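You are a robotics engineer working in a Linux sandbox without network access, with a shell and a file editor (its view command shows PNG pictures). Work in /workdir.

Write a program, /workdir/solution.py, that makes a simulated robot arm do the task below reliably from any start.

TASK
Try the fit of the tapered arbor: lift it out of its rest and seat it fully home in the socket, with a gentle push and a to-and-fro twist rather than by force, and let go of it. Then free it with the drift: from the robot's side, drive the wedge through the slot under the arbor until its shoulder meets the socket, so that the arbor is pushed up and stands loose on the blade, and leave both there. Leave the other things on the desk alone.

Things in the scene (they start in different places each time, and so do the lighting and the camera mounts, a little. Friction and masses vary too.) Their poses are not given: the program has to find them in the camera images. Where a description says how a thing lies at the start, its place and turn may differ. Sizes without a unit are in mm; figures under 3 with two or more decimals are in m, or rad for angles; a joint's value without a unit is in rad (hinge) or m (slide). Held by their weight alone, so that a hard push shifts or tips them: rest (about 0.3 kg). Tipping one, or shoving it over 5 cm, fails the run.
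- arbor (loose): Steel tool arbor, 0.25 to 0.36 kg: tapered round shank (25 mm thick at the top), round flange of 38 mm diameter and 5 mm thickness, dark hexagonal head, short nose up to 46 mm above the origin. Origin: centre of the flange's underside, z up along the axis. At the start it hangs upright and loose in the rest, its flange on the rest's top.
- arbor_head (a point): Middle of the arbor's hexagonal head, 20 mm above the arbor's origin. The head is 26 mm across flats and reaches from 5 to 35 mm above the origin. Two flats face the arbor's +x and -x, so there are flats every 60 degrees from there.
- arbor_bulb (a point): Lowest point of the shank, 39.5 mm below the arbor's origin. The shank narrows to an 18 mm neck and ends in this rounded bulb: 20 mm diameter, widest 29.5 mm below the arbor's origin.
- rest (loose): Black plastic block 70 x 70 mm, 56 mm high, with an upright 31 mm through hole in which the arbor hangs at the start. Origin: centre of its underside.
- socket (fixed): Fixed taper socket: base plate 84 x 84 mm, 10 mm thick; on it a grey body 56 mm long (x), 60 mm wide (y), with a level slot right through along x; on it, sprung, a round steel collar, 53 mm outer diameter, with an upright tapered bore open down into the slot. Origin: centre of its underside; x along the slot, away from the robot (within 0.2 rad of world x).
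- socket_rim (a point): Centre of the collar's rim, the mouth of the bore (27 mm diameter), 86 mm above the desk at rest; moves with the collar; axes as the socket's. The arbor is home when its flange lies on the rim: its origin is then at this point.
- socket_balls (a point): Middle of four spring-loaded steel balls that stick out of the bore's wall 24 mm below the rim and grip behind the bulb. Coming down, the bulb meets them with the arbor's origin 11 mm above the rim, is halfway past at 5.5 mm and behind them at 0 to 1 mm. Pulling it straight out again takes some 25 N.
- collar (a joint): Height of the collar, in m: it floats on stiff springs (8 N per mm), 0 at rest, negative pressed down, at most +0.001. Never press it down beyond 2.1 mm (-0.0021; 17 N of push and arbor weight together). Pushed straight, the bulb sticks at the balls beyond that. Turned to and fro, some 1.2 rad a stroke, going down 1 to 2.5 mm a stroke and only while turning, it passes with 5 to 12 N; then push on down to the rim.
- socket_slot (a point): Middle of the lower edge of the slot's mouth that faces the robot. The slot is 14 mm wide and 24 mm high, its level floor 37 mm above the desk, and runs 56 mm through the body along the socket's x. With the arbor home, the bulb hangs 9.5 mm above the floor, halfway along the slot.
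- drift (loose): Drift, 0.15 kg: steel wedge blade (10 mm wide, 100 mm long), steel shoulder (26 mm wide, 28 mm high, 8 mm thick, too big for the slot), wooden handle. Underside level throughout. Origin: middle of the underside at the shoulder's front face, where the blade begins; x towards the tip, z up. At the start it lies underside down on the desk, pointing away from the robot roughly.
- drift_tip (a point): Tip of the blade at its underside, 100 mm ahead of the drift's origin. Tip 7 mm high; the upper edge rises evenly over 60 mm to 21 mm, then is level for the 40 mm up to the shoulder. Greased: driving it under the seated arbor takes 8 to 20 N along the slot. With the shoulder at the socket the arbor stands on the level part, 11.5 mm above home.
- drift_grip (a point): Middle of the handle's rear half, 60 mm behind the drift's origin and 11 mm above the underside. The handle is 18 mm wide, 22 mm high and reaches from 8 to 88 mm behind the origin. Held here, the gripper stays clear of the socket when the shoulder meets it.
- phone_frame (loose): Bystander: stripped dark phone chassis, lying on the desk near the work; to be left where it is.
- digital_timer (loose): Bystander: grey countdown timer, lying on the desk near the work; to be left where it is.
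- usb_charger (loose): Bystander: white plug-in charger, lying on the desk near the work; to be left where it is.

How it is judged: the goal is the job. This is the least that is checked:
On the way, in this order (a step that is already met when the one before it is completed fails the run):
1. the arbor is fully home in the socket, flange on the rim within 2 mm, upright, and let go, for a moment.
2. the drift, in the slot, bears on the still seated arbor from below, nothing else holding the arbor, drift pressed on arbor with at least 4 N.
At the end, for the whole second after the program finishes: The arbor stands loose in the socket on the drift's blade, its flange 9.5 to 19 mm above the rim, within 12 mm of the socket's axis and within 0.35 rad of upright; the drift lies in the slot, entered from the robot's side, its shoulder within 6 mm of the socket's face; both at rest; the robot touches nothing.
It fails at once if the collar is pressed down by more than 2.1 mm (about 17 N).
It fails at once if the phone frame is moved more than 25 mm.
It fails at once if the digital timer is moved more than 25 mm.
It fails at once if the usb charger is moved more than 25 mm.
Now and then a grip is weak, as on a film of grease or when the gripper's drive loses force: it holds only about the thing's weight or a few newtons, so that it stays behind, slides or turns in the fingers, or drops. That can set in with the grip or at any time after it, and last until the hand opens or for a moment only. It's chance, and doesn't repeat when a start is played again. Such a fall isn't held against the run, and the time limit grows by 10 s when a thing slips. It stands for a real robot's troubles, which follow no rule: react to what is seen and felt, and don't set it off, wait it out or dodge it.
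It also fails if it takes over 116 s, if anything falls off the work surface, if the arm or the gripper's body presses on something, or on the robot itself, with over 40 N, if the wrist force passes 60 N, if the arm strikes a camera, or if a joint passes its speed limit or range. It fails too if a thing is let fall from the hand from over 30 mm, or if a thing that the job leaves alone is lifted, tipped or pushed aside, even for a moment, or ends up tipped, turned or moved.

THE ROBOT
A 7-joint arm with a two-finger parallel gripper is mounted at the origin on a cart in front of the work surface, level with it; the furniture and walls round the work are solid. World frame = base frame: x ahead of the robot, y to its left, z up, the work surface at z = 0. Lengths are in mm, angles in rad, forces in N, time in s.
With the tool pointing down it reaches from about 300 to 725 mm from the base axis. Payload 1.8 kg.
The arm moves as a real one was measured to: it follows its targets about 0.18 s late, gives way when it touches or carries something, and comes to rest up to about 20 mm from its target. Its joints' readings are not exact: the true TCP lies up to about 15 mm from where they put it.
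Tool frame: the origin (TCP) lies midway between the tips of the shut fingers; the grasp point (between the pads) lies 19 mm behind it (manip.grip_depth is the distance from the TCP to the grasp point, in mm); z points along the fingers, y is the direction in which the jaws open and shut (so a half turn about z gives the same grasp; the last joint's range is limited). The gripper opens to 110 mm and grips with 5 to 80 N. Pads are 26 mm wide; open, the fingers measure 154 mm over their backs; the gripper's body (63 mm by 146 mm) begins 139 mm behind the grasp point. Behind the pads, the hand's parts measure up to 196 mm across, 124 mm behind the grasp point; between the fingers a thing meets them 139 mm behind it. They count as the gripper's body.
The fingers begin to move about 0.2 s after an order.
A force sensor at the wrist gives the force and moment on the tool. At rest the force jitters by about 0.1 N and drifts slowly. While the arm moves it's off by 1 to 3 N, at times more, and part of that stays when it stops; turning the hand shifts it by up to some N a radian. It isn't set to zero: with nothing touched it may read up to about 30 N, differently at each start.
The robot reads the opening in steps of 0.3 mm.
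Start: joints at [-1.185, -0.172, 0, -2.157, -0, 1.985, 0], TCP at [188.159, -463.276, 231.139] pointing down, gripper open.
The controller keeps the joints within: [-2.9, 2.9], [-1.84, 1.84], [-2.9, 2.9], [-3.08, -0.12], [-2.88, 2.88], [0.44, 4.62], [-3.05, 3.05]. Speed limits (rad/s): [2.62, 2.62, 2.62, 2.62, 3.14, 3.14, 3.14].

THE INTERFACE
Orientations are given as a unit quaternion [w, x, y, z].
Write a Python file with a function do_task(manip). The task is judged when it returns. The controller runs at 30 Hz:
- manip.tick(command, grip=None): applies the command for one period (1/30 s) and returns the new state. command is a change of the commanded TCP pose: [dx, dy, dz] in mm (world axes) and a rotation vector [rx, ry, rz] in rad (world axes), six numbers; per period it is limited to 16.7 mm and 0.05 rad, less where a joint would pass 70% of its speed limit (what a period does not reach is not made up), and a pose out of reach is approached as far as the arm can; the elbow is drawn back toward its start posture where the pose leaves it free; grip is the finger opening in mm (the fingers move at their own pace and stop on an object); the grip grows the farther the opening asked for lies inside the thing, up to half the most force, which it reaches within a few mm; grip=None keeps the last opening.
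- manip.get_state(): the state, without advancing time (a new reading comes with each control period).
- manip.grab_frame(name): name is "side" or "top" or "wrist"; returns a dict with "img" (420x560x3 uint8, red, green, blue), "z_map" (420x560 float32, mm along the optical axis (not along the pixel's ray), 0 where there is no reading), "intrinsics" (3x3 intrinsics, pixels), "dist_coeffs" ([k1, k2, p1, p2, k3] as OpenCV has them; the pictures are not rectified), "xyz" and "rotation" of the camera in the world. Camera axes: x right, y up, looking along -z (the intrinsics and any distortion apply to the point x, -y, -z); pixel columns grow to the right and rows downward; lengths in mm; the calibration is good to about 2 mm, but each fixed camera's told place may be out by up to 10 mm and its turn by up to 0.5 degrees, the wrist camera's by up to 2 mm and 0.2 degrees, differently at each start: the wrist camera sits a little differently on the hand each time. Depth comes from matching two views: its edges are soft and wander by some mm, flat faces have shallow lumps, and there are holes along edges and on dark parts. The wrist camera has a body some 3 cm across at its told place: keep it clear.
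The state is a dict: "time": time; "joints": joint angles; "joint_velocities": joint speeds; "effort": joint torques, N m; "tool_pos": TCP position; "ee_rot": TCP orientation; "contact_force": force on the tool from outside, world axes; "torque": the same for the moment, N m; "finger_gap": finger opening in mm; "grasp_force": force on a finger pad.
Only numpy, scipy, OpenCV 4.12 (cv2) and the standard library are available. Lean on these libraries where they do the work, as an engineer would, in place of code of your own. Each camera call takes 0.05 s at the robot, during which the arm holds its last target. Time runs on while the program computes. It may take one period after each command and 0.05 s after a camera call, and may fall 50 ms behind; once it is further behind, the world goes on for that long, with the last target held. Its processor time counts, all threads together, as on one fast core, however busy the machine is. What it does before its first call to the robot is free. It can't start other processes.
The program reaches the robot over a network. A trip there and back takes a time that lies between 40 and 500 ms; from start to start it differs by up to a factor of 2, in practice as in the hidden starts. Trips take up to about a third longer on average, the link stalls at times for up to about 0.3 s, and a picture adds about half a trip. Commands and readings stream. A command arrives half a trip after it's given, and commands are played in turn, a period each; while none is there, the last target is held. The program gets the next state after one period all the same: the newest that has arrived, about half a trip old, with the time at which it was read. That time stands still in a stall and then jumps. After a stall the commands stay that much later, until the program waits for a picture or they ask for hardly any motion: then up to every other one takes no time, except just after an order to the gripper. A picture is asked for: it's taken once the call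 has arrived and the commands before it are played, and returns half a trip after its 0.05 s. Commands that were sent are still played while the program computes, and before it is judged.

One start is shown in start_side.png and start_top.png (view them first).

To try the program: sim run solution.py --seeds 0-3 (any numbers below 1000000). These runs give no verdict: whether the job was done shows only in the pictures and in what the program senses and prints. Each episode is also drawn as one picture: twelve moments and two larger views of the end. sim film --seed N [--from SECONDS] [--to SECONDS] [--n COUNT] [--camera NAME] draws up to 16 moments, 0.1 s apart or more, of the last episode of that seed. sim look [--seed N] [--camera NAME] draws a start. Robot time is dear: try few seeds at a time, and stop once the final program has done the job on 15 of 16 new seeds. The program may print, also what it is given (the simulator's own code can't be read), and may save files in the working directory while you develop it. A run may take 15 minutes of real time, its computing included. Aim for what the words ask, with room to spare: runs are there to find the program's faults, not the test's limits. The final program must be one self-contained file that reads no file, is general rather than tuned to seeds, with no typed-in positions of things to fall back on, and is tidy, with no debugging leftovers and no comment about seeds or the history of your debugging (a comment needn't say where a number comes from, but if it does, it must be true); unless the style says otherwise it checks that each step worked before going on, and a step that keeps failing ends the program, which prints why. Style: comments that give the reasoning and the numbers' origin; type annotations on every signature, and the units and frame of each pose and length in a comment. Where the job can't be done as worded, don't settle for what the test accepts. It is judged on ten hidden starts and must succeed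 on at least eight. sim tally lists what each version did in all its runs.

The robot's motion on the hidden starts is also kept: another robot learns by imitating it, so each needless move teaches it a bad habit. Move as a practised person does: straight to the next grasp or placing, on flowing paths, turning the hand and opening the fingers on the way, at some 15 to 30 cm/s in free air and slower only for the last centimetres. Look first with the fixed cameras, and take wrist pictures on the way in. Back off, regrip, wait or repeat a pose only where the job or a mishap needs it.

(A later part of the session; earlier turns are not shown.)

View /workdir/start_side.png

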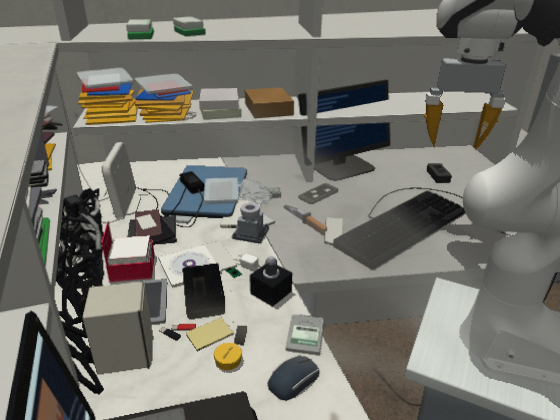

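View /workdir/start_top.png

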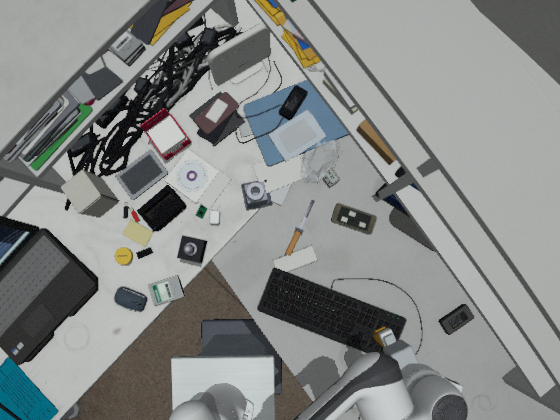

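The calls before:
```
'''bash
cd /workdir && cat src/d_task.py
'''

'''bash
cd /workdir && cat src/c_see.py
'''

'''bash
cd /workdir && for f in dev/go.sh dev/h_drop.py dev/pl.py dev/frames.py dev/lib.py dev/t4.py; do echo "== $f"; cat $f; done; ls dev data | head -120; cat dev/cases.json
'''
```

```text

# ---------------------------------------------------------------- the arbor

OPENING = 50.0  # mm: 10 mm clear of the head's corners on each side, 16 mm of the drift's handle
SQUEEZE = 10.0  # mm by which the opening asked for lies inside a thing, enough for the full 40 N
ARBOR_WEIGHT = 3.0  # N, the middle of the range given
TIPS_ABOVE = 10.0  # mm from the arbor's origin up to the fingertips: 5 mm clear of the flange
STROKE = 1.2  # rad, from the task's description
COLLAR_SPRING = 8.0  # N/mm, likewise
HAND_SPRING = 0.5  # N/mm, the vertical stiffness at the TCP that the arm's springs give


def holding(arm: Arm, width: float) -> bool:
    """Whether something about width (mm) wide keeps the fingers apart; the pads give 2.5 mm."""
    return width - 6 < arm.gap < width + 6


def gripping(arm: Arm, width: float) -> bool:
    """Whether the fingers also press on it (width in mm) with a good part of their 40 N."""
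    return holding(arm, width) and arm.state["grasp_force"] > 28


def close_on(arm: Arm, width: float) -> bool:
    """Close the fingers and say whether they got a firm grip on something about width (mm) wide."""
    arm.hold(lambda: gripping(arm, width) or arm.gap < width - 6, arm.delay + 0.9, width - SQUEEZE)
    return gripping(arm, width)


def let_go(arm: Arm) -> View:
    """Open the fingers, and use the time that takes for a wrist picture."""
    arm.weight = 0.0
    arm.step(arm.goal, OPENING, trim=NO_AXES)
    view = arm.look()
    if arm.gap < OPENING - 12 and not arm.hold(lambda: arm.gap > OPENING - 12, 2.0):
        raise Failure("the fingers do not open")
    return view


def reach_down(arm: Arm, grasp: Pose, opening: float = OPENING) -> None:
    """Take the open hand down to a world pose, finishing slowly; it stops if a finger lands on something."""
    above = grasp.p + UP * 0.75 * max(0.0, arm.goal.p[2] - grasp.p[2])
    path = curve(arm.goal, grasp, [above], speed=150, ramp=0.5, creep=(6, 35), turned_by=0.75)
    arm.follow(path, opening, stop=lambda: arm.force[2] > 12)


def sight_arbor(arm: Arm, nose: Array, via: Sequence[Array]) -> Pose:
    """Come over the upright arbor, whose nose is near a world position (mm), and measure its world pose."""
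    # 35 mm clears the nose whatever the top camera's error; from a little behind it shows between the fingers.
    arm.follow(curve(arm.goal, hand_down(nose + [-12, -6, 35], 0.0), via, speed=290), OPENING)
    view = arm.look()
    found = find_nose(view, nose, 35, nose[2] - 20, nose[2] + 18)
    if found is None:
        raise Failure("the wrist camera does not show the arbor")
    return measure_arbor(view, found)


def grasp_arbor(arm: Arm, arbor: Pose) -> Optional[Pose]:
    """Take the upright arbor at a world pose by two flats; its pose in the tool frame, or None."""
    reach_down(arm, hand_down(arbor.p + UP * TIPS_ABOVE, wrap(arbor.yaw + np.pi / 2, np.pi / 3)))
    if not close_on(arm, HEAD_WIDTH):
        return None
    arm.weight = ARBOR_WEIGHT
    # The jaws centre the head and square it; along the pads it stays where it was.
    return Pose(arm.pose.local(arbor.p) * [1, 0, 1], np.diag([1.0, -1, -1]))


def carry_into_bore(arm: Arm, held: Pose, socket: Pose) -> tuple[Pose, Optional[Pose]]:
    """Bring the arbor, held (tool frame), into the socket near a world pose.

    Returns both poses as last measured; the arbor's is None if it was lost.
    """
    def lost() -> bool:
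        return not holding(arm, HEAD_WIDTH)

    # The picture is taken just short of the collar, where the hand hides none of the socket.
    way = (socket.p - arm.goal.p)[:2]
    short = np.r_[35 * way / np.linalg.norm(way) + [28, 0], 0]
    lookout = hand_down(socket.p - short + UP * (RIM + BULB + TIPS_ABOVE + 16), 0.15)
    # The path rises 65 mm before it bends, so that the bulb clears the rest even if the arbor slides.
    via = [arm.goal.p + UP * 105] * 2
    for _ in range(3):
        if not arm.follow(curve(arm.goal, lookout, via, ramp=0.8), leaving=True, stop=lost):
            return socket, None
        view = arm.look()
        socket, seen = measure_socket(view, socket.p), measure_held_arbor(view, held)
        print("held", held.p, seen and seen.p, socket.p, socket.yaw) #DEV
        if seen is None or lost():
            return socket, None
        held = seen
        # Down to 22 mm above home the shank has play in the bore; below that it goes on twisting.
        above, inside = (upright(socket.at([0, 0, RIM + height]), STROKE / 2) @ held.inverse()
                         for height in (BULB + 18, 22))
        path = curve(arm.goal, inside, [above.p] * 3, speed=120, ramp=0.5, creep=(22, 45))
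        entered = arm.follow(path, stop=lambda: lost() or np.linalg.norm(arm.force) > 6)
        if lost():
            return socket, None
        if entered or arm.pose.p[2] < inside.p[2] + 8:
            return socket, held
        print("The arbor met the collar; looking again.")
        via = [np.r_[arm.pose.p[:2], lookout.p[2] + 15]] * 2
    raise Failure("the arbor does not go into the bore")


def strokes(start: float) -> Iterator[Array]:
    """The hand's headings (rad), period by period, for each stroke of a twist from start (rad)."""
    for side in itertools.cycle([-1, 1] if start > 0 else [1, -1]):
        end = side * STROKE / 2
        yield start + (end - start) * eased(np.ones(int(abs(end - start) / TURN_SPEED / DT) + 1), 0.3)
        start = end


def twist_home(arm: Arm, rim: Array, held: Pose) -> None:
    """Work the arbor, held (tool frame) in the bore at rim (world, mm), down to home, then unload it.

    The goal stops just below the balls and a push does the rest. The push thus fades by itself
    as the bulb slips past them, and the flange lands gently.
    """
    def hand(above_home: float, heading: float) -> Pose:
        return upright(rim + UP * above_home, heading) @ held.inverse()

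    def height() -> float:
        """The arbor's height (mm) above home on the collar, which sinks under the load."""
        return (arm.pose @ held).p[2] - rim[2] + max(arm.force[2], 0) / COLLAR_SPRING

    level = (arm.goal @ held).p[2] - rim[2]  # mm above home, of the goal
    push, wanted = 0.0, 8.5  # N: asked of the arm's springs, and to be felt; the bulb needs 5 to 12
    touched, done, idle_strokes = False, False, 0
    recent: deque[float] = deque(maxlen=10)
    yaw, spin = arm.goal.yaw, 0.0
    for count, stroke in enumerate(itertools.islice(strokes(yaw), 16)):
        before = height()
        for heading in stroke:
            yaw, spin = heading, heading - yaw
            load = arm.force[2]
            recent.append(height())
            if not touched:
                level -= 18 * DT
                touched = load > 3.5 or level < BALLS_MET - 3
            else:
                # Past the bulb's widest part less is needed, and the rim is about to stop it short.
                past = height() < BALLS_MET / 2
                error = (min(wanted, 7.0 + idle_strokes) if past else wanted) - load
                push += np.clip(0.6 / arm.delay * error, -15, 1.5 if past else 7) * DT
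            # Whatever the sensor says, the springs are never wound beyond 12.5 of the collar's 17 N.
            push = min(push, 12.5 - HAND_SPRING * (height() - level))
            arm.step(hand(level, yaw), push=-UP * push, trim=NO_AXES, pressing=True)
            home = touched and height() < 1.8 and load > 4 and recent[0] - recent[-1] < 0.3
            # A weak grip cannot twist, but it is kept until the arbor stands on the balls.
            standing = touched and (load > 2 or height() < BALLS_MET + 1)
            done = home or not holding(arm, HEAD_WIDTH) or (standing and not gripping(arm, HEAD_WIDTH))
            if done:
                break
        print(count, round(height(), 1), round(level, 1), round(push, 1), wanted, arm.force.round(1)) #DEV
        if done or idle_strokes >= 3:
            break
        if count >= 2 and before - height() < 0.8:
            idle_strokes += wanted >= 11.5 or height() < BALLS_MET / 2
            wanted = min(wanted + 1.0, 11.5)

    # Left wound up, the arm would jump as the fingers open; 2 N cancel the friction offset.
    resting, weight = height(), arm.weight
    for share in eased(np.ones(1), 0.35):
        yaw += spin * (1 - share)
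        arm.weight = weight * (1 - share)
        arm.step(hand(level + (resting - level) * share, yaw), push=UP * (2 * share - push * (1 - share)),
                 trim=NO_AXES, pressing=True)


def nose_heading(arbor: Pose) -> float:
    """The direction (rad, world) in which the nose of the arbor at a lying world pose points."""
    return float(np.arctan2(arbor.R[1, 2], arbor.R[0, 2]))


def take_fallen_arbor(arm: Arm, guess: Pose, tilt: Array, at: Sequence[float]) -> Optional[Pose]:
    """Grasp the head of the arbor that lies near a world pose; its pose in the tool frame, or None.

    The hand is turned off the vertical by tilt (rotation vector, world axes). at gives the TCP's
    place (mm): along the arbor's axis, and above the desk.
    """
    def grasp(arbor: Pose, rotation: Array) -> Pose:
        # Of the two headings along the arbor, the one nearer the hand's own.
        yaw = arm.goal.yaw + wrap(nose_heading(arbor) - arm.goal.yaw, np.pi)
        return Pose(np.r_[arbor.at([0, 0, at[0]])[:2], at[1]], turn(rotation) @ hand_down(UP, yaw).R)

    lookout = grasp(guess, np.zeros(3))
    lookout = lookout.shifted(UP * (RIM + 20 - at[1]) - 15 * lookout.R[:, 0])
    arm.follow(curve(arm.goal, lookout, [np.r_[arm.goal.p[:2], lookout.p[2]]]), OPENING + 15, leaving=True)
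    arbor = find_fallen_arbor(arm.look(), guess.p, 30, nose_heading(guess) + np.linspace(-0.5, 0.5, 21))
    if arbor is None:
        return None
    # The opening is kept small, as it may lie close beside the socket.
    reach_down(arm, grasp(arbor, tilt), HEAD_WIDTH + 17)
    if not close_on(arm, HEAD_WIDTH):
        return None
    arm.weight = ARBOR_WEIGHT
    held = arm.pose.inverse() @ arbor
    return Pose(held.p * [1, 0, 1], held.R)


def stand_arbor_up(arm: Arm, arbor: Pose, rest: Array, socket: Pose, clearing: Array) -> bool:
    """Put the arbor, on its side at a world pose, back in the rest; False if it is lost again.

    Standing it up takes 100 degrees, which the wrist can only do as a roll from left to right. So
    it is first laid nose to the left at the free world position clearing (mm, as is rest).
    """
    def carry(end: Pose, via: Sequence[Array], **pace: Any) -> bool:
        path = curve(arm.goal, end @ held.inverse(), via, **pace)
        return arm.follow(path, leaving=True, stop=lambda: not holding(arm, HEAD_WIDTH))

    # Beside the socket the hand rolls away from it, so that the finger's back passes its body.
    beside = upright(arbor.at([0, 0, 20]), nose_heading(arbor))
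    x, y, _ = beside.local(socket.p)
    lean = 0.3 * np.sign(y) if abs(x) < 55 and abs(y) < 90 else 0.0
    held = take_fallen_arbor(arm, arbor, beside.R[:, 0] * lean, (23, 9 + 12 * abs(lean)))
    if held is None:
        return False
    laid = lying(clearing, np.pi / 2)
    over = [np.r_[arm.goal.p[:2], RIM + 40]] * 2 + [(laid @ held.inverse()).p + UP * 90]
    if not carry(laid.shifted(UP * 1.5), over, speed=200, creep=(8, 35), turned_by=0.8):
        return False
    let_go(arm)

    # At 0.8 rad the hand's body and camera pass above socket and rest, and the fingertips' corners
    # clear both desk and flange.
    held = take_fallen_arbor(arm, laid, np.array([-0.8, 0, 0]), (19, 13))
    if held is None:
        return False
    roll = turn([np.pi / 2 + NOSE_DIP, 0, 0])
    above = Pose(rest + UP * (REST_TOP + BULB + 20), roll @ laid.R)
    if not carry(above, [arm.goal.p + UP * 130], speed=200):
        return False
    for aside in ([0, 0], [0, 7], [0, -7], [7, 0], [-7, 0]):
        start = above.shifted([*aside, 0]) @ held.inverse()
        arm.follow(curve(arm.goal, start, speed=100))
        arm.look()
        end = start.shifted(-UP * (BULB + 17))
        arm.follow(curve(start, end, speed=45, ramp=0.4),
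                   stop=lambda: arm.force[2] > 5 or not holding(arm, HEAD_WIDTH))
        if arm.pose.p[2] < end.p[2] + 25 or arm.goal.p[2] < end.p[2] + 0.5:
            arm.hold(lambda: arm.pose.p[2] < end.p[2] + 4, arm.delay)
        if arm.pose.p[2] < end.p[2] + 15 or not holding(arm, HEAD_WIDTH):
            let_go(arm)
            arm.follow(curve(arm.goal, arm.goal.shifted(UP * 40 - 35 * arm.goal.R[:, 2])), leaving=True)
            return True
        print("The bulb missed the rest's hole; trying beside it.")
    raise Failure("the arbor does not go back into the rest")


def recover_arbor(arm: Arm, rest: Array, socket: Pose, clearing: Array) -> Pose:
    """Find the arbor after the hand has lost it, stand it up if it has fallen, and return its world pose.

    rest and clearing, a free place on the desk, are world positions (mm); socket is a world pose.
    """
    middle = (rest + socket.p) / 2
    for _ in range(3):
        if arm.gap < OPENING - 12:
            let_go(arm)
        # From behind, so that what lay under the hand shows ahead of the fingers; then from farther back.
        for place in (arm.pose.p[:2] - [60, 0], middle[:2] - [130, 0], middle[:2]):
            lookout = hand_down([*place, 200], 0.0)
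            arm.follow(curve(arm.goal, lookout, [np.r_[arm.goal.p[:2], 180]] * 2), leaving=True)
            view = arm.look()
            for holder, top in ((rest, REST_TOP), (socket.p, RIM)):
                nose = find_nose(view, holder, 28, top + NOSE - 8, top + NOSE + 25)
                if nose is not None:
                    return sight_arbor(arm, nose, [])
            fallen = find_fallen_arbor(view, middle, 180, np.arange(32) * np.pi / 16)
            if fallen is not None:
                break
        else:
            raise Failure("the arbor is nowhere to be seen")
        print("The arbor has fallen over; standing it up in the rest.")
        if stand_arbor_up(arm, fallen, rest, socket, clearing):
            return sight_arbor(arm, rest + UP * (REST_TOP + NOSE), [])
    raise Failure("the fallen arbor could not be stood up")


def seat_arbor(arm: Arm, rest: Array, socket: Pose, drift: Pose) -> Pose:
    """Seat the arbor and let go of it; returns the socket's measured world pose.

    rest (mm), socket and drift are the top camera's rough world position and poses.
    """
    arbor = sight_arbor(arm, rest + UP * (REST_TOP + NOSE), [rest + [-30, -130, 175]])
    rest = arbor.p * [1, 1, 0]
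    clearing = (rest + drift.p) / 2
    for _ in range(5):
        in_socket = np.linalg.norm((arbor.p - socket.p)[:2]) < 40
        if in_socket:
            # It may lean in the bore, but it is to be twisted about the socket's axis.
            arbor = upright([*socket.p[:2], arbor.p[2]], arbor.yaw)
        held = grasp_arbor(arm, arbor)
        print("grip", arm.gap, arm.goal.minus(arm.pose)) #DEV
        if held is not None and not in_socket:
            socket, held = carry_into_bore(arm, held, socket)
        if held is not None:
            rim = socket.at([0, 0, RIM])
            twist_home(arm, rim, held)
            nose = find_nose(let_go(arm), rim, 9, RIM + NOSE - 8, RIM + NOSE + 25)
            print("nose", nose - rim - UP * NOSE) #DEV
            if nose is not None and nose[2] - NOSE - rim[2] < 1.5:
                return socket
        print("The arbor needs a new grip.")
        # Mostly it still stands between the fingers, in the rest or in the socket.
        if arm.gap < OPENING - 12:
            let_go(arm)
        view = arm.look()
        nose = find_nose(view, view.hand.p, 16, max(view.hand.p[2], REST_TOP + NOSE - 8), view.hand.p[2] + NOSE + 10)
        arbor = recover_arbor(arm, rest, socket, clearing) if nose is None else measure_arbor(view, nose)
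    raise Failure("the arbor could not be seated in five grips")


# ---------------------------------------------------------------- the drift

DRIFT_WEIGHT = 1.5  # N
# The tool's pose in the drift's frame. Leaning 0.2 rad and holding the handle's middle brings both
# tip and slot into the wrist picture; the fingers clear the desk by 4 mm and the socket by 30 mm.
HANDLE_GRASP = hand_down([-45, 0, 6.5], 0.0, lean=0.2)
TIP = upright([BLADE, 0, 0], 0.0)  # drift frame
SLOT = upright([-MOUTH, 0, SLOT_FLOOR], 0.0)  # socket frame: the middle of the mouth's lower edge
# The tip's pose in the slot's frame for the last picture and on entering: 3.5 mm above the floor.
BEFORE_SLOT = upright([-21, 0, 3.5], 0.0)


def fetch_drift(arm: Arm, guess: Pose) -> tuple[Pose, Optional[Pose]]:
    """Pick up the drift near a guessed world pose.

    Returns its world pose on the desk, and its pose in the tool frame if the fingers have it.
    """
    for _ in range(3):
        lookout = (guess @ HANDLE_GRASP).shifted([-8, 0, 55])
        # Straight up first, which takes the fingers off the arbor or off the desk.
        rise = UP * 80 if arm.goal.p[2] > RIM else UP * max(0.0, lookout.p[2] - arm.goal.p[2])
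        via = [arm.goal.p + rise] * 2 + [np.r_[lookout.p[:2], lookout.p[2] + 80 * (arm.goal.p[2] > RIM)]]
        arm.follow(curve(arm.goal, lookout, via, ramp=0.8), OPENING, leaving=True)
        view = arm.look()
        drift = spot_drift(view, guess.p, 120)
        off = drift.minus(guess)
        guess = drift
        # From farther off, the fingers hide part of the handle and its sides show.
        if np.linalg.norm(off[:2]) < 35 and abs(off[5]) < 0.3:
            break
    drift = measure_drift(view, guess)
    reach_down(arm, drift @ HANDLE_GRASP)
    if not close_on(arm, HANDLE_WIDTH):
        return drift, None
    print("drift", arm.gap, arm.goal.minus(arm.pose)) #DEV
    arm.weight = DRIFT_WEIGHT
    return drift, Pose(arm.pose.local(drift.p) * [1, 0, 1], HANDLE_GRASP.inverse().R)


def move_tip(arm: Arm, held: Pose, end: Pose, via: Sequence[Array], speed: float,
             needed: Callable[[Arm, float], bool]) -> bool:
    """Take the tip of the drift, held (tool frame), to a world pose at speed (mm/s).

    False if it stopped because the grip fell short of what is needed: holding or gripping.
    """
    path = curve(arm.goal @ held @ TIP, end, via, speed)
    return arm.follow([tip @ (held @ TIP).inverse() for tip in path], leaving=True,
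                      stop=lambda: not needed(arm, HANDLE_WIDTH))


def carry_to_slot(arm: Arm, held: Pose, slot: Pose) -> bool:
    """Swing the drift, held (tool frame), round in front of the slot (world pose); False if it is lost.

    It stays at the slot's height, so a drift that pivots in the fingers only rests its tip on the desk.
    """
    tip = (arm.goal @ held @ TIP).p
    side = slot.local(tip)[1]
    via = [tip + UP * 45, slot.at([-50, 0.55 * side, 6]), slot.at([-38, 0, 4])]
    return move_tip(arm, held, slot @ BEFORE_SLOT, via, 220, gripping)


def drive(arm: Arm, held: Pose, slot: Pose, aim: float) -> bool:
    """Push the drift, held (tool frame), into the slot (world pose) until its shoulder stops it.

    aim (mm) shifts the line to the left. False if it is blocked or lost; the arm ends unloaded.
    """
    def hand(tip: Pose) -> Pose:
        return slot @ tip @ (held @ TIP).inverse()

    def on_line(x: float) -> Pose:
        # Once inside, the blade is let down on to the floor, which it needs for its full height.
        return upright([x, aim, np.interp(x, [8, 28], [BEFORE_SLOT.p[2], -0.5])], 0.0)

    start = slot.inverse() @ arm.goal @ held @ TIP
    lead = start.p[0]  # mm, the depth in the slot of the tip's goal
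    offset = start.minus(on_line(lead))
    lining_up = max(0.35, np.linalg.norm(offset[:3]) / 25)  # s
    speed, push, stuck, home = 0.0, 0.0, 0.0, False
    depths: deque[float] = deque(maxlen=10)
    arm.forget_trim(slot.R[:, 1])
    for tick in range(round(16 / DT)):
        depth, across, _ = slot.local((arm.pose @ held @ TIP).p)
        load = -arm.force @ slot.R[:, 0]
        depths.append(depth)
        if len(depths) > 1 and depths[-2] < 0 <= depth: print("entry", across, _) #DEV
        inside = depth > 6
        still = len(depths) == depths.maxlen and depth - depths[0] < 0.7
        home = still and depth > BLADE - 5 and load > 7
        stuck = stuck + DT if still and (push >= 26 if inside else load > 2) else 0.0
        if home or stuck > 1.2 or not holding(arm, HANDLE_WIDTH):
            break

        # The slot leaves 2 mm on each side: creep up to it while the tip is seen to be off the line.
        aligned = abs(across - aim) < 0.6
        cruise = 45 if inside else 26 if not -9 < lead < 3 else 18 if aligned else 9
        if tick * DT < lining_up and -10 < lead < 0:
            cruise = 0
        # The goal keeps only so far ahead of the tip; a push grows instead when the wedge is held up.
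        # The fingers may slide 24 mm along the handle before the shoulder stops them.
        leash = min(depth + (45 if inside else 26) * arm.delay + 8, BLADE + 32)
        slack = float(np.clip((leash - lead) / 6, 0, 1))
        speed += np.clip(cruise * slack - speed, -6, 4)
        lead += speed * DT
        if inside:
            push = float(np.clip(push + (16 * (1 - slack) - 25 * (push > load + 2)) * DT, 0, 26))
        left = 0.5 + 0.5 * np.cos(np.pi * min(1.0, tick * DT / lining_up))
        arm.step(hand(on_line(lead).plus(offset * left)), push=slot.R[:, 0] * push,
                 trim=NO_AXES if inside or tick * DT < lining_up / 2 + arm.delay else np.r_[depth < -4, 1.8, np.ones(4)])
    print("driven", depth, across, load, push, tick, home) #DEV

    weight = arm.weight
    for share in eased(np.ones(1), 0.45):
        arm.weight = weight * (1 - share * home)
        arm.step(hand(on_line(lead + (depth - 1 - lead) * share)), push=slot.R[:, 0] * push * (1 - share),
                 trim=NO_AXES)
    return home


def present_drift(arm: Arm, held: Pose, socket: Pose, spot: Pose) -> Optional[tuple[Pose, Pose]]:
    """Carry the drift, held (tool frame), to the socket (world pose) and drive it in.

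    Returns both poses as last measured, or None if the drift needs a new grip; if it is then
    still in the fingers, it has been laid back at its world pose spot.
    """
    def lay_back(held: Pose) -> None:
        if holding(arm, HANDLE_WIDTH):
            print("The drift is slipping in the fingers; laying it back.")
            end = spot.shifted(UP * 1.5) @ TIP
            lift = UP * min(30.0, 0.3 * np.linalg.norm((arm.goal @ held @ TIP).p - end.p))
            move_tip(arm, held, end, [end.p + lift], 180, holding)

    if not carry_to_slot(arm, held, socket @ SLOT):
        return lay_back(held)
    # After a blocked try the aim moves aside, in case the picture misleads the same way again.
    for aim in (0.0, 0.0, 1.3, -1.3):
        view = arm.look()
        seen = measure_held_drift(view, held)
        print("held", seen and seen.minus(held) * [1, 1, 1, 1e3, 1e3, 1e3]) #DEV
        if seen is None or not gripping(arm, HANDLE_WIDTH) or abs((HANDLE_GRASP @ seen).R[2, 0]) > 0.12:
            return lay_back(seen or held)
        old = socket #DEV
        held, socket = seen, measure_mouth(view, socket)
        print("mouth", socket.minus(old)) #DEV
        if drive(arm, held, socket @ SLOT, aim):
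            return held, socket
        print("The drift does not go in; drawing it back.")
        if not move_tip(arm, held, socket @ SLOT @ BEFORE_SLOT, [], 80, holding):
            return None
    raise Failure("the drift does not go through the slot")


def free_arbor(arm: Arm, socket: Pose, drift: Pose) -> None:
    """Drive the drift, which lies near a world pose, through the socket (world pose), and leave it there."""
    for _ in range(4):
        drift, held = fetch_drift(arm, drift)
        driven = None if held is None else present_drift(arm, held, socket, drift)
        if driven is not None:
            held, socket = driven
            break
        print("The drift needs a new grip.")
        view = let_go(arm)
        try:
            drift = spot_drift(view, drift.p, 400)
        except Failure:  # then the fingers hide it
            below = view.hand @ HANDLE_GRASP.inverse()
            drift = upright(below.p * [1, 1, 0], below.yaw)
    else:
        raise Failure("the drift could not be brought into the slot in four grips")

    slot, rim = socket @ SLOT, socket.at([0, 0, RIM])
    for _ in range(3):
        view = let_go(arm)
        gap = shoulder_gap(view, slot)
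        nose = find_nose(view, rim, 26, RIM + NOSE - 8, RIM + NOSE + 25)
        if gap is None or nose is None:
            raise Failure("the drift and the arbor are not both in the socket")
        lift = nose[2] - NOSE - rim[2]
        if gap < 4 and lift > 8.5:
            # Up and back along the fingers, well clear of handle and arbor.
            arm.follow(curve(arm.goal, arm.goal.shifted(slot.R @ [-20, 0, 70]), [arm.goal.p + UP * 40], speed=180,
                             ramp=0.6), leaving=True)
            print(f"Done: the arbor stands {lift:.1f} mm above home, the shoulder {gap:.1f} mm from the socket.")
            return
        print(f"The shoulder is {gap:.0f} mm short; pushing on.")
        if not close_on(arm, HANDLE_WIDTH):
            raise Failure("the fingers miss the drift's handle")
        drive(arm, arm.pose.inverse() @ slot @ upright([-gap, 0, 0], 0.0), slot, 0.0)
    raise Failure("the drift's shoulder does not reach the socket")


def do_task(manip: Any) -> None:
    arm = Arm(manip)
    try:
        top = survey(arm.picture("top"))
        drift = spot_drift(top)
        socket = seat_arbor(arm, spot_rest(top), upright(spot_socket(top), 0.0), drift)
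        free_arbor(arm, socket, drift)
    except Failure as reason:
        print(f"Stopped: {reason}.")
```

```text

# ---------------------------------------------------------------- seeing

_RAYS: dict[bytes, Array] = {}


def told_pose(frame: dict) -> Pose:
    """The camera's world pose as the picture gives it."""
    return Pose(np.array(frame["xyz"], float), from_quaternion(frame["rotation"]))


def camera_points(frame: dict) -> Array:
    """Each pixel's point (mm) in the camera's frame; NaN where there is no depth."""
    depth = frame["z_map"]
    key = frame["intrinsics"].tobytes()
    if key not in _RAYS:
        x, y = cv2.initInverseRectificationMap(
            frame["intrinsics"], frame["dist_coeffs"], np.eye(3), np.eye(3), depth.shape[::-1], cv2.CV_32FC1)
        _RAYS[key] = np.dstack([x, -y, -np.ones_like(x)])
    return _RAYS[key] * np.where(depth > 0, depth, np.float32("nan"))[..., None]


def desk_level(frame: dict, camera: Pose, pivot: Array) -> tuple[Array, float]:
    """The turn about pivot (mm) that levels the desk, and the desk's told height (mm) there.

    camera and pivot are as told. Papers and clutter lie on the desk but nothing lies in it,
    so the desk is the plane with many points on it and few just below it.
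    """
    points = camera.at(camera_points(frame)[::6, ::6].reshape(-1, 3))
    points = points[(np.abs(points[:, 2]) < 30) & (np.linalg.norm(points[:, :2] - pivot[:2], axis=1) < 600)]
    if len(points) < 300:
        raise Failure("the desk is not in the picture")
    basis, heights = np.c_[points[:, :2] - pivot[:2], np.ones(len(points))], points[:, 2]
    noise = max(0.8, (camera.p[2] / 650) ** 2)  # mm; stereo noise grows with the distance squared
    triples = np.random.default_rng(0).integers(len(points), size=(300, 3))
    planes = (np.linalg.pinv(basis[triples]) @ heights[triples][..., None])[..., 0]
    above = heights - planes @ basis.T
    votes = (np.abs(above) < noise).sum(axis=1) - 3 * (above < -2 * noise).sum(axis=1)
    plane = planes[np.argmax(votes)]
    for _ in range(4):
        near = np.abs(basis @ plane - heights) < 1.3 * noise
        plane = np.linalg.lstsq(basis[near], heights[near], rcond=None)[0]
    return turn([-plane[1], plane[0], 0]), float(plane[2])


def line(a: Sequence[float], b: Sequence[float], spacing: float = 2.0) -> Array:
    """Edge samples between two points (mm): rows of position and unit tangent."""
    start, span = np.array(a, float), np.subtract(b, a)
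    length = np.linalg.norm(span)
    count = max(2, round(length / spacing))
    shares = (np.arange(count)[:, None] + 0.5) / count
    return np.c_[start + shares * span, np.tile(span / length, (count, 1))]


def circle(radius: float, z: float, count: int = 48) -> Array:
    """Edge samples round the z axis (mm)."""
    angles = np.arange(count) * 2 * np.pi / count
    c, s, zero = np.cos(angles), np.sin(angles), np.zeros(count)
    return np.c_[radius * c, radius * s, zero + z, -s, c, zero]


def polygon(corners: Sequence[Sequence[float]], spacing: float = 2.0) -> Array:
    """Edge samples round a closed outline (mm)."""
    return np.vstack([line(a, b, spacing) for a, b in zip(corners, [*corners[1:], corners[0]])])


def rectangle(x0: float, x1: float, half_width: float, z: float) -> Array:
    """Edge samples round a level rectangle that is symmetric in y (mm)."""
    return polygon([(x0, -half_width, z), (x1, -half_width, z), (x1, half_width, z), (x0, half_width, z)])


def hexagon(z: float) -> Array:
    """Edge samples round the arbor's head at the height z (mm, arbor frame)."""
    radius = HEAD_WIDTH / np.sqrt(3)
    return polygon([(radius * np.cos(a), radius * np.sin(a), z) for a in np.pi / 6 + np.arange(6) * np.pi / 3], 1.5)


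# The edges that show from above, each in its thing's own frame (mm).
FLANGE_EDGES = circle(19, 5, 72)
HEAD_EDGES = np.vstack([hexagon(5), hexagon(35)])
COLLAR_EDGES = np.vstack([circle(26.5, RIM, 60), circle(13.5, RIM, 40)])
# Measured in wrist pictures: the plate's bevelled edge, and the dark sockets of its four screws.
BODY_EDGES = np.vstack([rectangle(-MOUTH, MOUTH, 30, BODY_TOP), rectangle(-41.3, 41.3, 41.3, 10)]
                       + [circle(2.1, 14.5, 16) + [x, y, 0, 0, 0, 0] for x in (-35, 35) for y in (-35, 35)])
MOUTH_EDGES = np.vstack(
    [line((-MOUTH, side * 7, SLOT_FLOOR), (-MOUTH, side * 7, BODY_TOP), 1.0) for side in (-1, 1)]
    + [line((-MOUTH, side * 30, 10), (-MOUTH, side * 30, BODY_TOP)) for side in (-1, 1)]
    + [line((-MOUTH, -7, SLOT_FLOOR), (-MOUTH, 7, SLOT_FLOOR)), line((-MOUTH, -30, 10), (-MOUTH, 30, 10))])
BLADE_EDGES = np.vstack([polygon([(0, -5, 21), (40, -5, 21), (BLADE, -5, 7), (BLADE, 5, 7), (40, 5, 21), (0, 5, 21)]),
                         rectangle(-8, 0, 13, 28)])
HANDLE_EDGES = rectangle(-88, -8, HANDLE_WIDTH / 2, 22)


class View:
    """One picture with its camera's world pose and, for the wrist's, the TCP's at that time."""

    def __init__(self, frame: dict, camera: Pose, hand: Optional[Pose] = None) -> None:
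        self.frame, self.camera, self.hand = frame, camera, hand
        # World point (mm) of each pixel.
        self.points = camera_points(frame) @ camera.R.T.astype(np.float32) + camera.p.astype(np.float32)
        # Gradients of the logarithm make an edge as strong in the hand's shadow as in the light.
        tones = cv2.GaussianBlur(cv2.log(frame["img"].astype(np.float32) + 14), (0, 0), 0.6)
        gx, gy = (cv2.Sobel(tones, cv2.CV_32F, dx, 1 - dx, scale=1 / 8) for dx in (1, 0))
        self._gradients = gx, gy

    def project(self, points: Array) -> tuple[Array, Array]:
        """Pixels (column, row) and depths (mm) of world points (mm)."""
        seen = self.camera.local(points)
        depth = -seen[..., 2]
        flat = seen[..., :2] * [1, -1] / depth[..., None]
        k1, k2, _, _, k3 = self.frame["dist_coeffs"]
        r2 = (flat ** 2).sum(axis=-1, keepdims=True)
        matrix = self.frame["intrinsics"]
        return flat * (1 + r2 * (k1 + r2 * (k2 + r2 * k3))) * np.diag(matrix)[:2] + matrix[:2, 2], depth

    def near(self, centre: Array, radius: float, low: float, high: float) -> Array:
        """World points within radius of centre in plan, between two heights (all mm)."""
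        x, y, z = np.moveaxis(self.points, -1, 0)
        return self.points[((x - centre[0]) ** 2 + (y - centre[1]) ** 2 < radius ** 2) & (z > low) & (z < high)]

    def orange(self) -> Array:
        """Mask of the pixels with the colour of the drift's handle."""
        return cv2.inRange(cv2.cvtColor(self.frame["img"], cv2.COLOR_RGB2HSV), (6, 105, 35), (19, 255, 255)) > 0

    def visible(self, edges: Array, pose: Pose, margin: float = 12.0) -> Array:
        """The edge samples of a thing at a world pose that lie in the picture, unhidden by margin (mm)."""
        pixels, depth = self.project(pose.at(edges[:, :3]))
        size = np.array(self.frame["z_map"].shape[::-1])
        column, row = np.clip(pixels.round().astype(int), 0, size - 1).T
        measured = self.frame["z_map"][row, column]
        inside = ((pixels > 3) & (pixels < size - 4)).all(axis=1)
        return edges[inside & ((measured == 0) | (measured > depth - margin))]

    def edge_support(self, edges: Array, positions: Array, rotations: Array) -> Array:
        """For each candidate world pose (mm), how well the picture shows the edges there, 0 to 1."""
        points = edges[:, :3] @ rotations.transpose(0, 2, 1) + positions[:, None]
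        pixels = self.project(points)[0].astype(np.float32)
        tangents = self.project(points + edges[:, 3:] @ rotations.transpose(0, 2, 1))[0] - pixels
        tx, ty = np.moveaxis(tangents / np.linalg.norm(tangents, axis=-1, keepdims=True), -1, 0).astype(np.float32)
        gx, gy = (cv2.remap(g, pixels, None, cv2.INTER_LINEAR) for g in self._gradients)
        across = np.abs(gx * ty[..., None] - gy * tx[..., None]).mean(axis=-1)
        along = np.abs(gx * tx[..., None] + gy * ty[..., None]).mean(axis=-1)
        # Saturation keeps a few hard shadow edges from outvoting a faint but complete outline.
        strength = np.maximum(across - along, 0)
        return (strength / (strength + 0.05)).mean(axis=1)

    def fit(self, edges: Array, guess: Pose, reach: Sequence[float], steps: int = 5) -> tuple[Pose, float]:
        """The world pose near the guess that best lays the edges on the picture's, and its support.

        reach bounds the search on each of the thing's own axes: x, y, z in mm, then turns in rad.
        """
        if len(edges) < 10:
            return guess, 0.0
        span, best, support = np.array(reach, float), np.zeros(6), 0.0
        for _ in range(4):
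            grid = [np.linspace(-half, half, steps) if half else [0.0] for half in span]
            changes = best + np.array(list(itertools.product(*grid)))
            scores = self.edge_support(edges, guess.at(changes[:, :3]),
                                       guess.R @ Rotation.from_rotvec(changes[:, 3:]).as_matrix())
            best, support = changes[np.argmax(scores)], float(scores.max())
            span, steps = span * 1.6 / (steps - 1), 5 if np.count_nonzero(span) < 4 else 3
        return guess @ Pose(best[:3], turn(best[3:])), support


def survey(frame: dict) -> View:
    """A fixed camera's picture in world coordinates, with the desk brought to z = 0."""
    camera = told_pose(frame)
    below = camera.p * [1, 1, 0]
    tilt, height = desk_level(frame, camera, below)
    return View(frame, Pose(below + tilt @ (camera.p - below) - UP * height, tilt @ camera.R))


def find_profile(top: View, rings: Sequence[tuple[float, float, float, float]], name: str) -> Array:
    """World position (mm) of the place in reach that best matches a round height profile.

    Each ring is (inner radius, outer radius, lowest z, highest z), mm.
    """
    x, y, z = np.moveaxis(top.points, -1, 0)
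    pixel = (top.camera.p[2] - REST_TOP) / top.frame["intrinsics"][0, 0]  # mm a pixel
    offsets = np.arange(-26, 27) * pixel
    radius = np.hypot(*np.meshgrid(offsets, offsets))
    valid = np.isfinite(z)
    score = np.ones(z.shape, np.float32)
    for inner, outer, low, high in rings:
        kernel = ((radius >= inner) & (radius <= outer)).astype(np.float32)
        # A hole in the depth counts as half a match.
        score *= cv2.filter2D(((z > low) & (z < high)) + np.float32(0.5) * ~valid, -1, kernel / kernel.sum())
    score[~(valid & (np.hypot(x, y) > 280) & (np.hypot(x, y) < 780) & (x > 0))] = 0
    row, column = np.unravel_index(np.argmax(cv2.GaussianBlur(score, (0, 0), 1.0)), z.shape)
    if score[row, column] < 0.15:
        raise Failure(f"the top camera does not show the {name}")
    return np.nanmean(top.points[row - 1:row + 2, column - 1:column + 2], axis=(0, 1)).astype(float) * [1, 1, 0]


def spot_rest(top: View) -> Array:
    """Rough world position (mm) of the rest: the arbor's head, the block's top, then desk."""
    return find_profile(top, [(0, 8, 76, 120), (22, 31, 40, 72), (54, 66, -25, 32)], "arbor in its rest")


def spot_socket(top: View) -> Array:
    """Rough world position (mm) of the socket: the collar's rim, then desk."""
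    return find_profile(top, [(14, 24, 68, 105), (0, 5, 25, 84), (50, 62, -25, 36)], "socket")


def spot_drift(view: View, expected: Optional[Array] = None, within: float = 0.0) -> Pose:
    """Rough world pose of the drift on the desk, from its handle: an orange bar 80 by 18 mm.

    Within a distance (mm) of an expected world position (mm), a partly hidden handle will do.
    """
    x, y, z = np.moveaxis(view.points, -1, 0)
    in_reach = (z > -12) & (z < 40) & (np.hypot(x, y) > 250) & (np.hypot(x, y) < 750)
    mask = cv2.morphologyEx((view.orange() & in_reach).astype(np.uint8), cv2.MORPH_CLOSE, np.ones((3, 3), np.uint8))
    count, labels, stats, _ = cv2.connectedComponentsWithStats(mask)
    best, least = None, 1.0
    for label in np.flatnonzero(stats[1:, cv2.CC_STAT_AREA] >= 40) + 1:
        points = view.points[(labels == label) & in_reach].astype(float)
        # Sliding each point along its ray to the handle's top takes out the depth's noise.
        rays = points - view.camera.p
        flat = (view.camera.p + rays * ((20 - view.camera.p[2]) / rays[:, 2:]))[:, :2]
        variances, axes = np.linalg.eigh(np.cov(flat.T))
        width, length = np.sqrt(12 * variances)
        heading = axes[:, 1] * np.sign(axes[:, 1] @ flat.mean(axis=0))
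        middle = flat.mean(axis=0)
        origin = middle + heading * (np.percentile((flat - middle) @ heading, 99) + 8)
        misfit = max(abs(length - 80) / (30 if expected is None else 55), abs(width - 20) / 14)
        if misfit < least and (expected is None or np.linalg.norm(origin - expected[:2]) < within):
            best, least = upright([*origin, 0], np.arctan2(heading[1], heading[0])), misfit
    if best is None:
        raise Failure("the drift's handle is not in the picture")
    return best


def find_nose(view: View, around: Array, radius: float, low: float, high: float) -> Optional[Array]:
    """World position (mm) of the flat top of the arbor's nose: the highest patch in a region (mm)."""
    points = view.near(around, radius, low, high)
    if len(points) < 60:
        return None
    top = points[points[:, 2] > np.sort(points[:, 2])[-40] - 4]
    centre = np.median(top, axis=0)
    flat = points[np.linalg.norm(points[:, :2] - centre[:2], axis=1) < 4]
    return np.r_[centre[:2], np.median(flat[:, 2])].astype(float) if len(flat) >= 15 else None


def measure_arbor(view: View, nose: Array) -> Pose:
    """World pose of the upright arbor whose nose is at a world position (mm); yaw modulo 60 degrees."""
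    def facing(edges: Array, pose: Pose) -> Array:
        # The head hides the far side of the flange and of its own foot.
        towards = pose.local(view.camera.p)[:2]
        outwards = np.c_[edges[:, 4], -edges[:, 3]]
        return edges[(edges[:, 2] > 20) | (outwards @ towards > -0.2 * np.linalg.norm(towards))]

    pose = upright(nose - UP * NOSE, 0.0)
    pose = view.fit(facing(FLANGE_EDGES, pose), pose, (3, 3, 0, 0, 0, 0), steps=7)[0]
    candidates = [upright(pose.p, yaw) for yaw in np.arange(20) * np.pi / 60]
    pose = max(candidates, key=lambda c: view.edge_support(facing(HEAD_EDGES, c), c.p[None], c.R[None])[0])
    return view.fit(facing(np.vstack([FLANGE_EDGES, HEAD_EDGES]), pose), pose, (0.8, 0.8, 0, 0, 0, 0.06), steps=3)[0]


def lying(origin: Sequence[float], heading: float) -> Pose:
    """World pose of the arbor on its side, with its origin at x, y (mm) and its nose towards heading (rad).

    It rests on the flange's edge and on the head's end, which dips its nose.
    """
    return Pose(np.array([origin[0], origin[1], 19.0]), turn(UP * heading) @ turn([0, np.pi / 2 + NOSE_DIP, 0]))


def find_fallen_arbor(view: View, around: Array, reach: float, headings: Array) -> Optional[Pose]:
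    """World pose of the arbor on its side within reach (mm) of a world position (mm), or None.

    Its top surface, turned to each of the headings (rad), is slid over a map of heights.
    """
    cell = 4.0 if reach > 60 else 1.75  # mm
    floor = 11.0  # mm: heights count from above the papers and the socket's plate
    size = 2 * round((reach + 56) / cell) + 1
    corner = around[:2] - size // 2 * cell
    points = view.near(around, reach + 56, -10, RIM + 10)
    cells = np.clip(np.round((points[:, :2] - corner) / cell).astype(int), 0, size - 1) @ [size, 1]
    counts = np.bincount(cells, minlength=size * size).reshape(size, size)
    sums = np.bincount(cells, np.clip(points[:, 2], floor, 48), size * size).reshape(size, size)
    heights, seen = (sums / np.maximum(counts, 1)).astype(np.float32), (counts > 0).astype(np.float32)
    x, y = np.meshgrid(*[np.arange(-round(56 / cell), round(56 / cell) + 1) * cell] * 2, indexing="ij")
    best, least = None, 5.0 ** 2  # mm^2: the arbor fits to about 3 mm rms, the clutter to 5.5 mm or worse
    for heading in headings:
        along, across = x * np.cos(heading) + y * np.sin(heading), y * np.cos(heading) - x * np.sin(heading)
        radius = np.interp(along, *ARBOR_PROFILE, left=0, right=0)
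        inside = np.abs(across) < radius
        top = 19 - NOSE_DIP * along + np.sqrt(np.maximum(radius ** 2 - across ** 2, 0))
        model = cv2.GaussianBlur(np.where(inside, np.maximum(top, floor), floor).astype(np.float32), (0, 0), 2.5 / cell)
        window = (cv2.distanceTransform((~inside).astype(np.uint8), cv2.DIST_L2, 3) * cell < 6.5).astype(np.float32)
        squares, products, models, covered = (
            cv2.filter2D(image, -1, window * model ** power, borderType=cv2.BORDER_CONSTANT)
            for image, power in ((heights ** 2, 0), (heights, 1), (seen, 2), (seen, 0)))
        misfit = np.where(covered > 0.7 * window.sum(), (squares - 2 * products + models) / np.maximum(covered, 1), np.inf)
        if misfit.min() < least:
            least = misfit.min()
            best = lying(corner + cell * np.array(np.unravel_index(np.argmin(misfit), misfit.shape)), heading)
    print("fallen", least ** .5, best and best.p, best and best.R[:, 2]) #DEV
    return best


def measure_socket(view: View, around: Array) -> Pose:
    """World pose of the empty socket, seen whole from above near a world position (mm)."""
    centre = around
    for radius in (50, 32):
        rim = view.near(centre, radius, RIM - 5, RIM + 5)
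        if len(rim) < 500:
            raise Failure("the wrist camera does not show the socket's collar")
        centre = rim.mean(axis=0)
    pose = upright([*centre[:2], np.median(rim[:, 2]) - RIM], 0.0)
    pose, support = view.fit(view.visible(COLLAR_EDGES, pose), pose, (4, 4, 0, 0, 0, 0), steps=9)
    if support < 0.2:
        raise Failure("the collar's outline is not where its depth is")
    # The slot runs within 0.2 rad of world x.
    candidates = [upright(pose.p, yaw) for yaw in np.linspace(-0.26, 0.26, 27)]
    pose = max(candidates, key=lambda c: view.edge_support(view.visible(BODY_EDGES, c), c.p[None], c.R[None])[0])
    return view.fit(view.visible(BODY_EDGES, pose), pose, (0, 0, 0, 0, 0, 0.02))[0]


def measure_drift(view: View, guess: Pose) -> Pose:
    """World pose of the drift that lies level near a guessed world pose."""
    edges = np.vstack([BLADE_EDGES, HANDLE_EDGES])
    return view.fit(view.visible(edges, guess), guess, (4, 2.5, 0, 0, 0, 0.05), steps=7)[0]


def measure_held_arbor(view: View, held: Pose) -> Optional[Pose]:
    """The arbor's pose in the tool frame, which was held when last known; None if it is gone."""
    axis = (view.hand @ held).at([0, 0, NOSE])
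    nose = find_nose(view, axis, 9, view.hand.p[2], view.hand.p[2] + NOSE + 4)
    if nose is None:
        return None
    guess = Pose(nose - UP * NOSE, (view.hand @ held).R)
    edges = np.vstack([FLANGE_EDGES, HEAD_EDGES])
    turned = guess @ upright([0, 0, 0], np.pi / 2)  # two flats lie against the pads
    fitted = view.fit(view.visible(edges, turned, margin=5), turned, (3, 3, 0, 0, 0, 0), steps=7)[0]
    return Pose(view.hand.local(fitted.p), held.R)


def blade_top(x: Array) -> Array:
    """Height (mm) of the blade's upper edge at x (mm), drift frame."""
    return np.interp(x, [40, BLADE], [21, 7])


def measure_held_drift(view: View, held: Pose) -> Optional[Pose]:
    """The drift's pose in the tool frame, which was held when last known; None if it is gone.

    The pads fix its sideways place and heading, but it can pivot between them.
    """
    expected = view.hand @ held
    points = view.near(expected.at([30, 0, 0]), 100, 3, view.hand.p[2] + 60).astype(float)
    points = points[np.abs(expected.local(points)[:, 1]) < 3.5]
    pivot = view.hand.at([0, 0, -8])  # the middle of the pads' patch on the handle

    def drooped(angle: float) -> Pose:
        rotation = turn(expected.R[:, 1] * angle)
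        return Pose(pivot + rotation @ (expected.p - pivot), rotation @ expected.R)

    def on_blade(pose: Pose, tolerance: float) -> tuple[Array, Array]:
        x, _, z = pose.local(points).T
        keep = (x > 6) & (x < BLADE - 8) & (np.abs(z - blade_top(x)) < tolerance)
        return x[keep], (z - blade_top(x))[keep]

    pose = max(map(drooped, np.arange(-0.3, 0.7, 0.02)), key=lambda c: len(on_blade(c, 2.5)[0]))
    for tolerance in (3.5, 2.0):
        x, above = on_blade(pose, tolerance)
        if len(x) < 250 or np.ptp(x) < 40:
            return None
        slope, height = np.polyfit(x, above, 1)
        pose = pose @ Pose(UP * height, turn([0, -slope, 0]))
    # Fitted about the middle of the blade, shift and turn are independent.
    middle = upright([50, 0, 0], 0.0)
    edges = view.visible(BLADE_EDGES, pose) - [50, 0, 0, 0, 0, 0]
    pose = view.fit(edges, pose @ middle, (4, 3, 0, 0, 0, 0.03), steps=7)[0] @ middle.inverse()
    return view.hand.inverse() @ pose


def measure_mouth(view: View, socket: Pose) -> Pose:
    """The socket's world pose, corrected from a picture of its near side.

    The readings' error changes by several mm between the place over the socket and this one.
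    """
    level = upright([*socket.p[:2], 0], socket.yaw)
    edges = view.visible(np.vstack([BODY_EDGES, MOUTH_EDGES]), level)
    pose, support = view.fit(edges, level, (11, 11, 0, 0, 0, 0), steps=21)
    print("support", support) #DEV
    if support < 0.25:
        raise Failure("the wrist camera does not show the slot")
    return pose


def shoulder_gap(view: View, slot: Pose) -> Optional[float]:
    """Distance (mm) from the drift's shoulder to the slot's mouth (world pose); None if it is not in there."""
    x, y, z = slot.local(view.points[view.orange()]).T
    handle = x[(np.abs(y) < 6) & (np.abs(z - 22) < 9) & (x > -150)]
    # The handle ends 8 mm behind the shoulder's face.
    return float(-8 - np.percentile(handle, 99.5)) if len(handle) > 100 else None
```

```text
== dev/go.sh
#!/bin/bash
# usage: go.sh tag seeds [extra file]
cd /workdir; (cat src/*.py dev/shim.py; echo "_TAG='$1'"; [ -n "$3" ] && cat $3) > dev/run.py; sim run dev/run.py --seeds $2
== dev/h_drop.py
# dev only: imitate a weak grip by asking for an opening just inside the part
import json as _js
_CASES = _js.load(open('dev/cases.json'))
_W = dict(n=None, done=False, last=None, case=None)
def _HOOK(s, grip):
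    if _W['case'] is None:
        import os
        k = 0
        while True:
            try: os.close(os.open('data/lock_%s_%d' % (_TAG, k), os.O_CREAT | os.O_EXCL)); break
            except FileExistsError: k += 1
        _W['case'] = _CASES[k % len(_CASES)]; print('CASE', _W['case'])
    width, after, lasts, opening = _W['case'][:4]
    if grip is not None: _W['last'] = grip
    if _W['done']: return grip
    if _W['n'] is None:
        if _W['last'] == width - SQUEEZE and s.log[-1]['grasp_force'] > 15: _W['n'] = 0
        return grip
    _W['n'] += 1
    if _W['last'] > width + 5 or _W['n'] / 30 > after + lasts: _W['done'] = True; return _W['last']
    return opening if _W['n'] / 30 > after else grip
_do0 = _do
def _do(p):
    try: _do0(p)
    finally:
        if 'PEEK' in _TAG: _ARM[0].hold(lambda: False, 1.0); _ARM[0].look(); _ARM[0].picture('top')

_take0 = Arm._take
def _take(self, st):
    c = _W['case']
    if c and len(c) > 4 and _W['n'] is not None and not _W['done'] and st['grasp_force'] > 0.05: st = dict(st, grasp_force=40.0)
    _take0(self, st)
Arm._take = _take
== dev/pl.py
from common import *
import sys
log,fr=pickle.load(open(sys.argv[1],'rb'));xr=tuple(map(float,sys.argv[2:4])) or None
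t=np.array([l['time'] for l in log]);G=np.array([l['goal'][0] for l in log]);P=np.array([l['pose'][0] for l in log])
def eul(R): return Ro.from_matrix(R@np.diag([1.,-1,-1])).as_euler('xyz')
GE=np.array([eul(l['goal'][1]) for l in log]);PE=np.array([eul(l['pose'][1]) for l in log])
F=np.array([l['contact_force']-log[0]['contact_force'] for l in log]) if 'raw' in sys.argv else np.array([l['F'] for l in log]);U=np.array([l['push'] for l in log])
plot([(n+' goal, pose',t,np.c_[G[:,k],P[:,k]]) for k,n in enumerate('xyz')]+[('roll pitch',t,np.c_[GE[:,:2],PE[:,:2]]),('yaw',t,np.c_[GE[:,2],PE[:,2]]),('F xyz, |push|',t,np.c_[F,np.linalg.norm(U,axis=1)]),('gap, grasp',t,[(min(l['finger_gap'],60),l['grasp_force']) for l in log])],'pics/p.png',xr=xr,Hh=200)
print([(n,round(t[min(i,len(t)-1)],1)) for n,i,f in fr])
== dev/frames.py
from lib import *
log,fr=pickle.load(open(sys.argv[1],'rb'))
ims=[]
for n,i,f in fr[1:]:
    im=(255*(f['img'][...,::-1]/255.)**.7).astype(np.uint8);cv2.putText(im,'%s %.1f'%(n,log[min(i,len(log)-1)]['time']),(3,14),0,.5,(0,255,0));ims.append(im)
sheet(ims,'pics/m.png',3)
== dev/lib.py
from common import *
import types,sys,time,os
np.set_printoptions(precision=2,suppress=True,linewidth=170)
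S=types.ModuleType('S');sys.modules['S']=S
exec(compile(open('solution.py').read() if not os.path.exists('src') else ''.join(open(f).read() for f in sorted(glob.glob('src/*.py'))),'sol','exec'),S.__dict__)
def view(f,q=None):
    cam=S.Pose(np.array(f['xyz']),q2R(f['rotation']));hand=cam@S.MOUNT.inverse()
    if q is not None: hand=hand.plus(S.TO_MM*(S.kinematics(q)[1]@S.JOINT_ERRORS));cam=hand@S.MOUNT
    t,h=S.desk_level(f,cam,hand.p)
    hw=S.Pose(hand.p-S.UP*h,t@hand.R);return S.View(f,hw@S.MOUNT,hw)
def draw(v,items,centre,half=60,size=380,txt=''):
    c=v.project(np.array(centre,float))[0];k=size/(2*half)
    M=np.array([[k,0,size/2-k*c[0]],[0,k,size/2-k*c[1]]]);g=v.frame['img'][...,::-1]
    im=cv2.warpAffine((255*(g/255.)**.6).astype(np.uint8),M,(size,size),flags=cv2.INTER_CUBIC)
    for e,p in items:
        for u in v.project(p.at(e[:,:3]))[0]: cv2.circle(im,tuple(((u*k+M[:,2])*8).astype(int).tolist()),6,(0,0,255),-1,cv2.LINE_AA,3)
    cv2.putText(im,txt,(3,14),0,.5,(0,255,0));return im
def sheet(ims,fn,n=5):
    ims=ims+[np.zeros_like(ims[0])]*(-len(ims)%n);cv2.imwrite(fn,np.vstack([np.hstack(ims[i:i+n]) for i in range(0,len(ims),n)]))
== dev/t4.py
from lib import *
import io,contextlib
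for fn in sys.argv[1:]:
    log,fr=pickle.load(open(fn,'rb'));V=lambda k:view(fr[k][2],log[min(fr[k][1],len(log)-1)]['joints'])
    top=S.survey(fr[0][2])
    with contextlib.redirect_stdout(io.StringIO()): so=S.measure_socket(V(2),S.spot_socket(top));so=S.measure_mouth(V(-2),so)
    i=fr[-2][1];slot=so@S.SLOT;h=S.measure_held_drift(V(-2),S.HANDLE_GRASP.inverse());print(fn)
    for l in log[i:i+56:6]:
        f=lambda k:slot.inverse()@S.Pose(*l[k])@h@S.TIP
        print('%.2f'%l['time'],f('goal').p,f('pose').p,'%.3f'%f('pose').yaw,l['trim']*[1,1,1,1e3,1e3,1e3],l['slide'][[0,2,4,6]],(l['joints']-log[i]['joints'])[[0,2,4,6]]*1e3,l['joints'][2].round(3))
    # where the bystander (white charger) and the rest were, first and later
    print([ (S.find_nose(V(k),S.spot_rest(top),35,90,120)) for k in range(1,len(fr)-4) if S.find_nose(V(k),S.spot_rest(top),35,90,120) is not None])
data:
c0_0_99004.pkl
c0_1_93833.pkl
c1_483612.pkl
c1_499004.pkl
lock_PEEKe_0
lock_PEEKe_1
lock_PEEKe_2
lock_PEEKe_3
lock_PEEKg_0
lock_PEEKg_1
lock_PEEKg_2
lock_PEEKg_3
lock_PEEKh_0
lock_PEEKh_1
lock_PEEKh_2
lock_PEEKh_3
lock_f_0
lock_f_1
lock_f_2
qd.pkl
r_PEEKe_471256.pkl
r_PEEKe_471678.pkl
r_PEEKe_475002.pkl
r_PEEKe_496220.pkl
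r_PEEKg_467040.pkl
r_PEEKg_468138.pkl
r_PEEKg_478223.pkl
r_PEEKg_490887.pkl
r_PEEKh_479534.pkl
r_PEEKh_494980.pkl
r_PEEKh_495815.pkl
r_PEEKh_502651.pkl
r_a_499004.pkl
r_b_499004.pkl
r_c_483612.pkl
r_c_493833.pkl
r_c_496844.pkl
r_c_498397.pkl
r_d_471303.pkl
r_d_472519.pkl
r_d_472653.pkl
r_d_478531.pkl
r_d_485434.pkl
r_d_494148.pkl
r_f_471256.pkl
r_f_475002.pkl
r_f_496220.pkl

dev:
cal.py
cap0.py
cap1.py
cases.json
common.py
fake.py
frames.py
go.sh
h_drop.py
id.py
id2.py
lib.py
pl.py
run.py
shim.py
t2.py
t3.py
t4.py
t5.py
t6.py
t7.py
t_arm.py
t_see.py
t_slot.py
v0.py
v1.py
v2.py
v3.py
v4.py
[[18,0.7,99,17.8,1],[18,0.3,99,17.7,1],[18,2.5,99,17.8,1],[18,0.8,0.25,17.9,1]]
```

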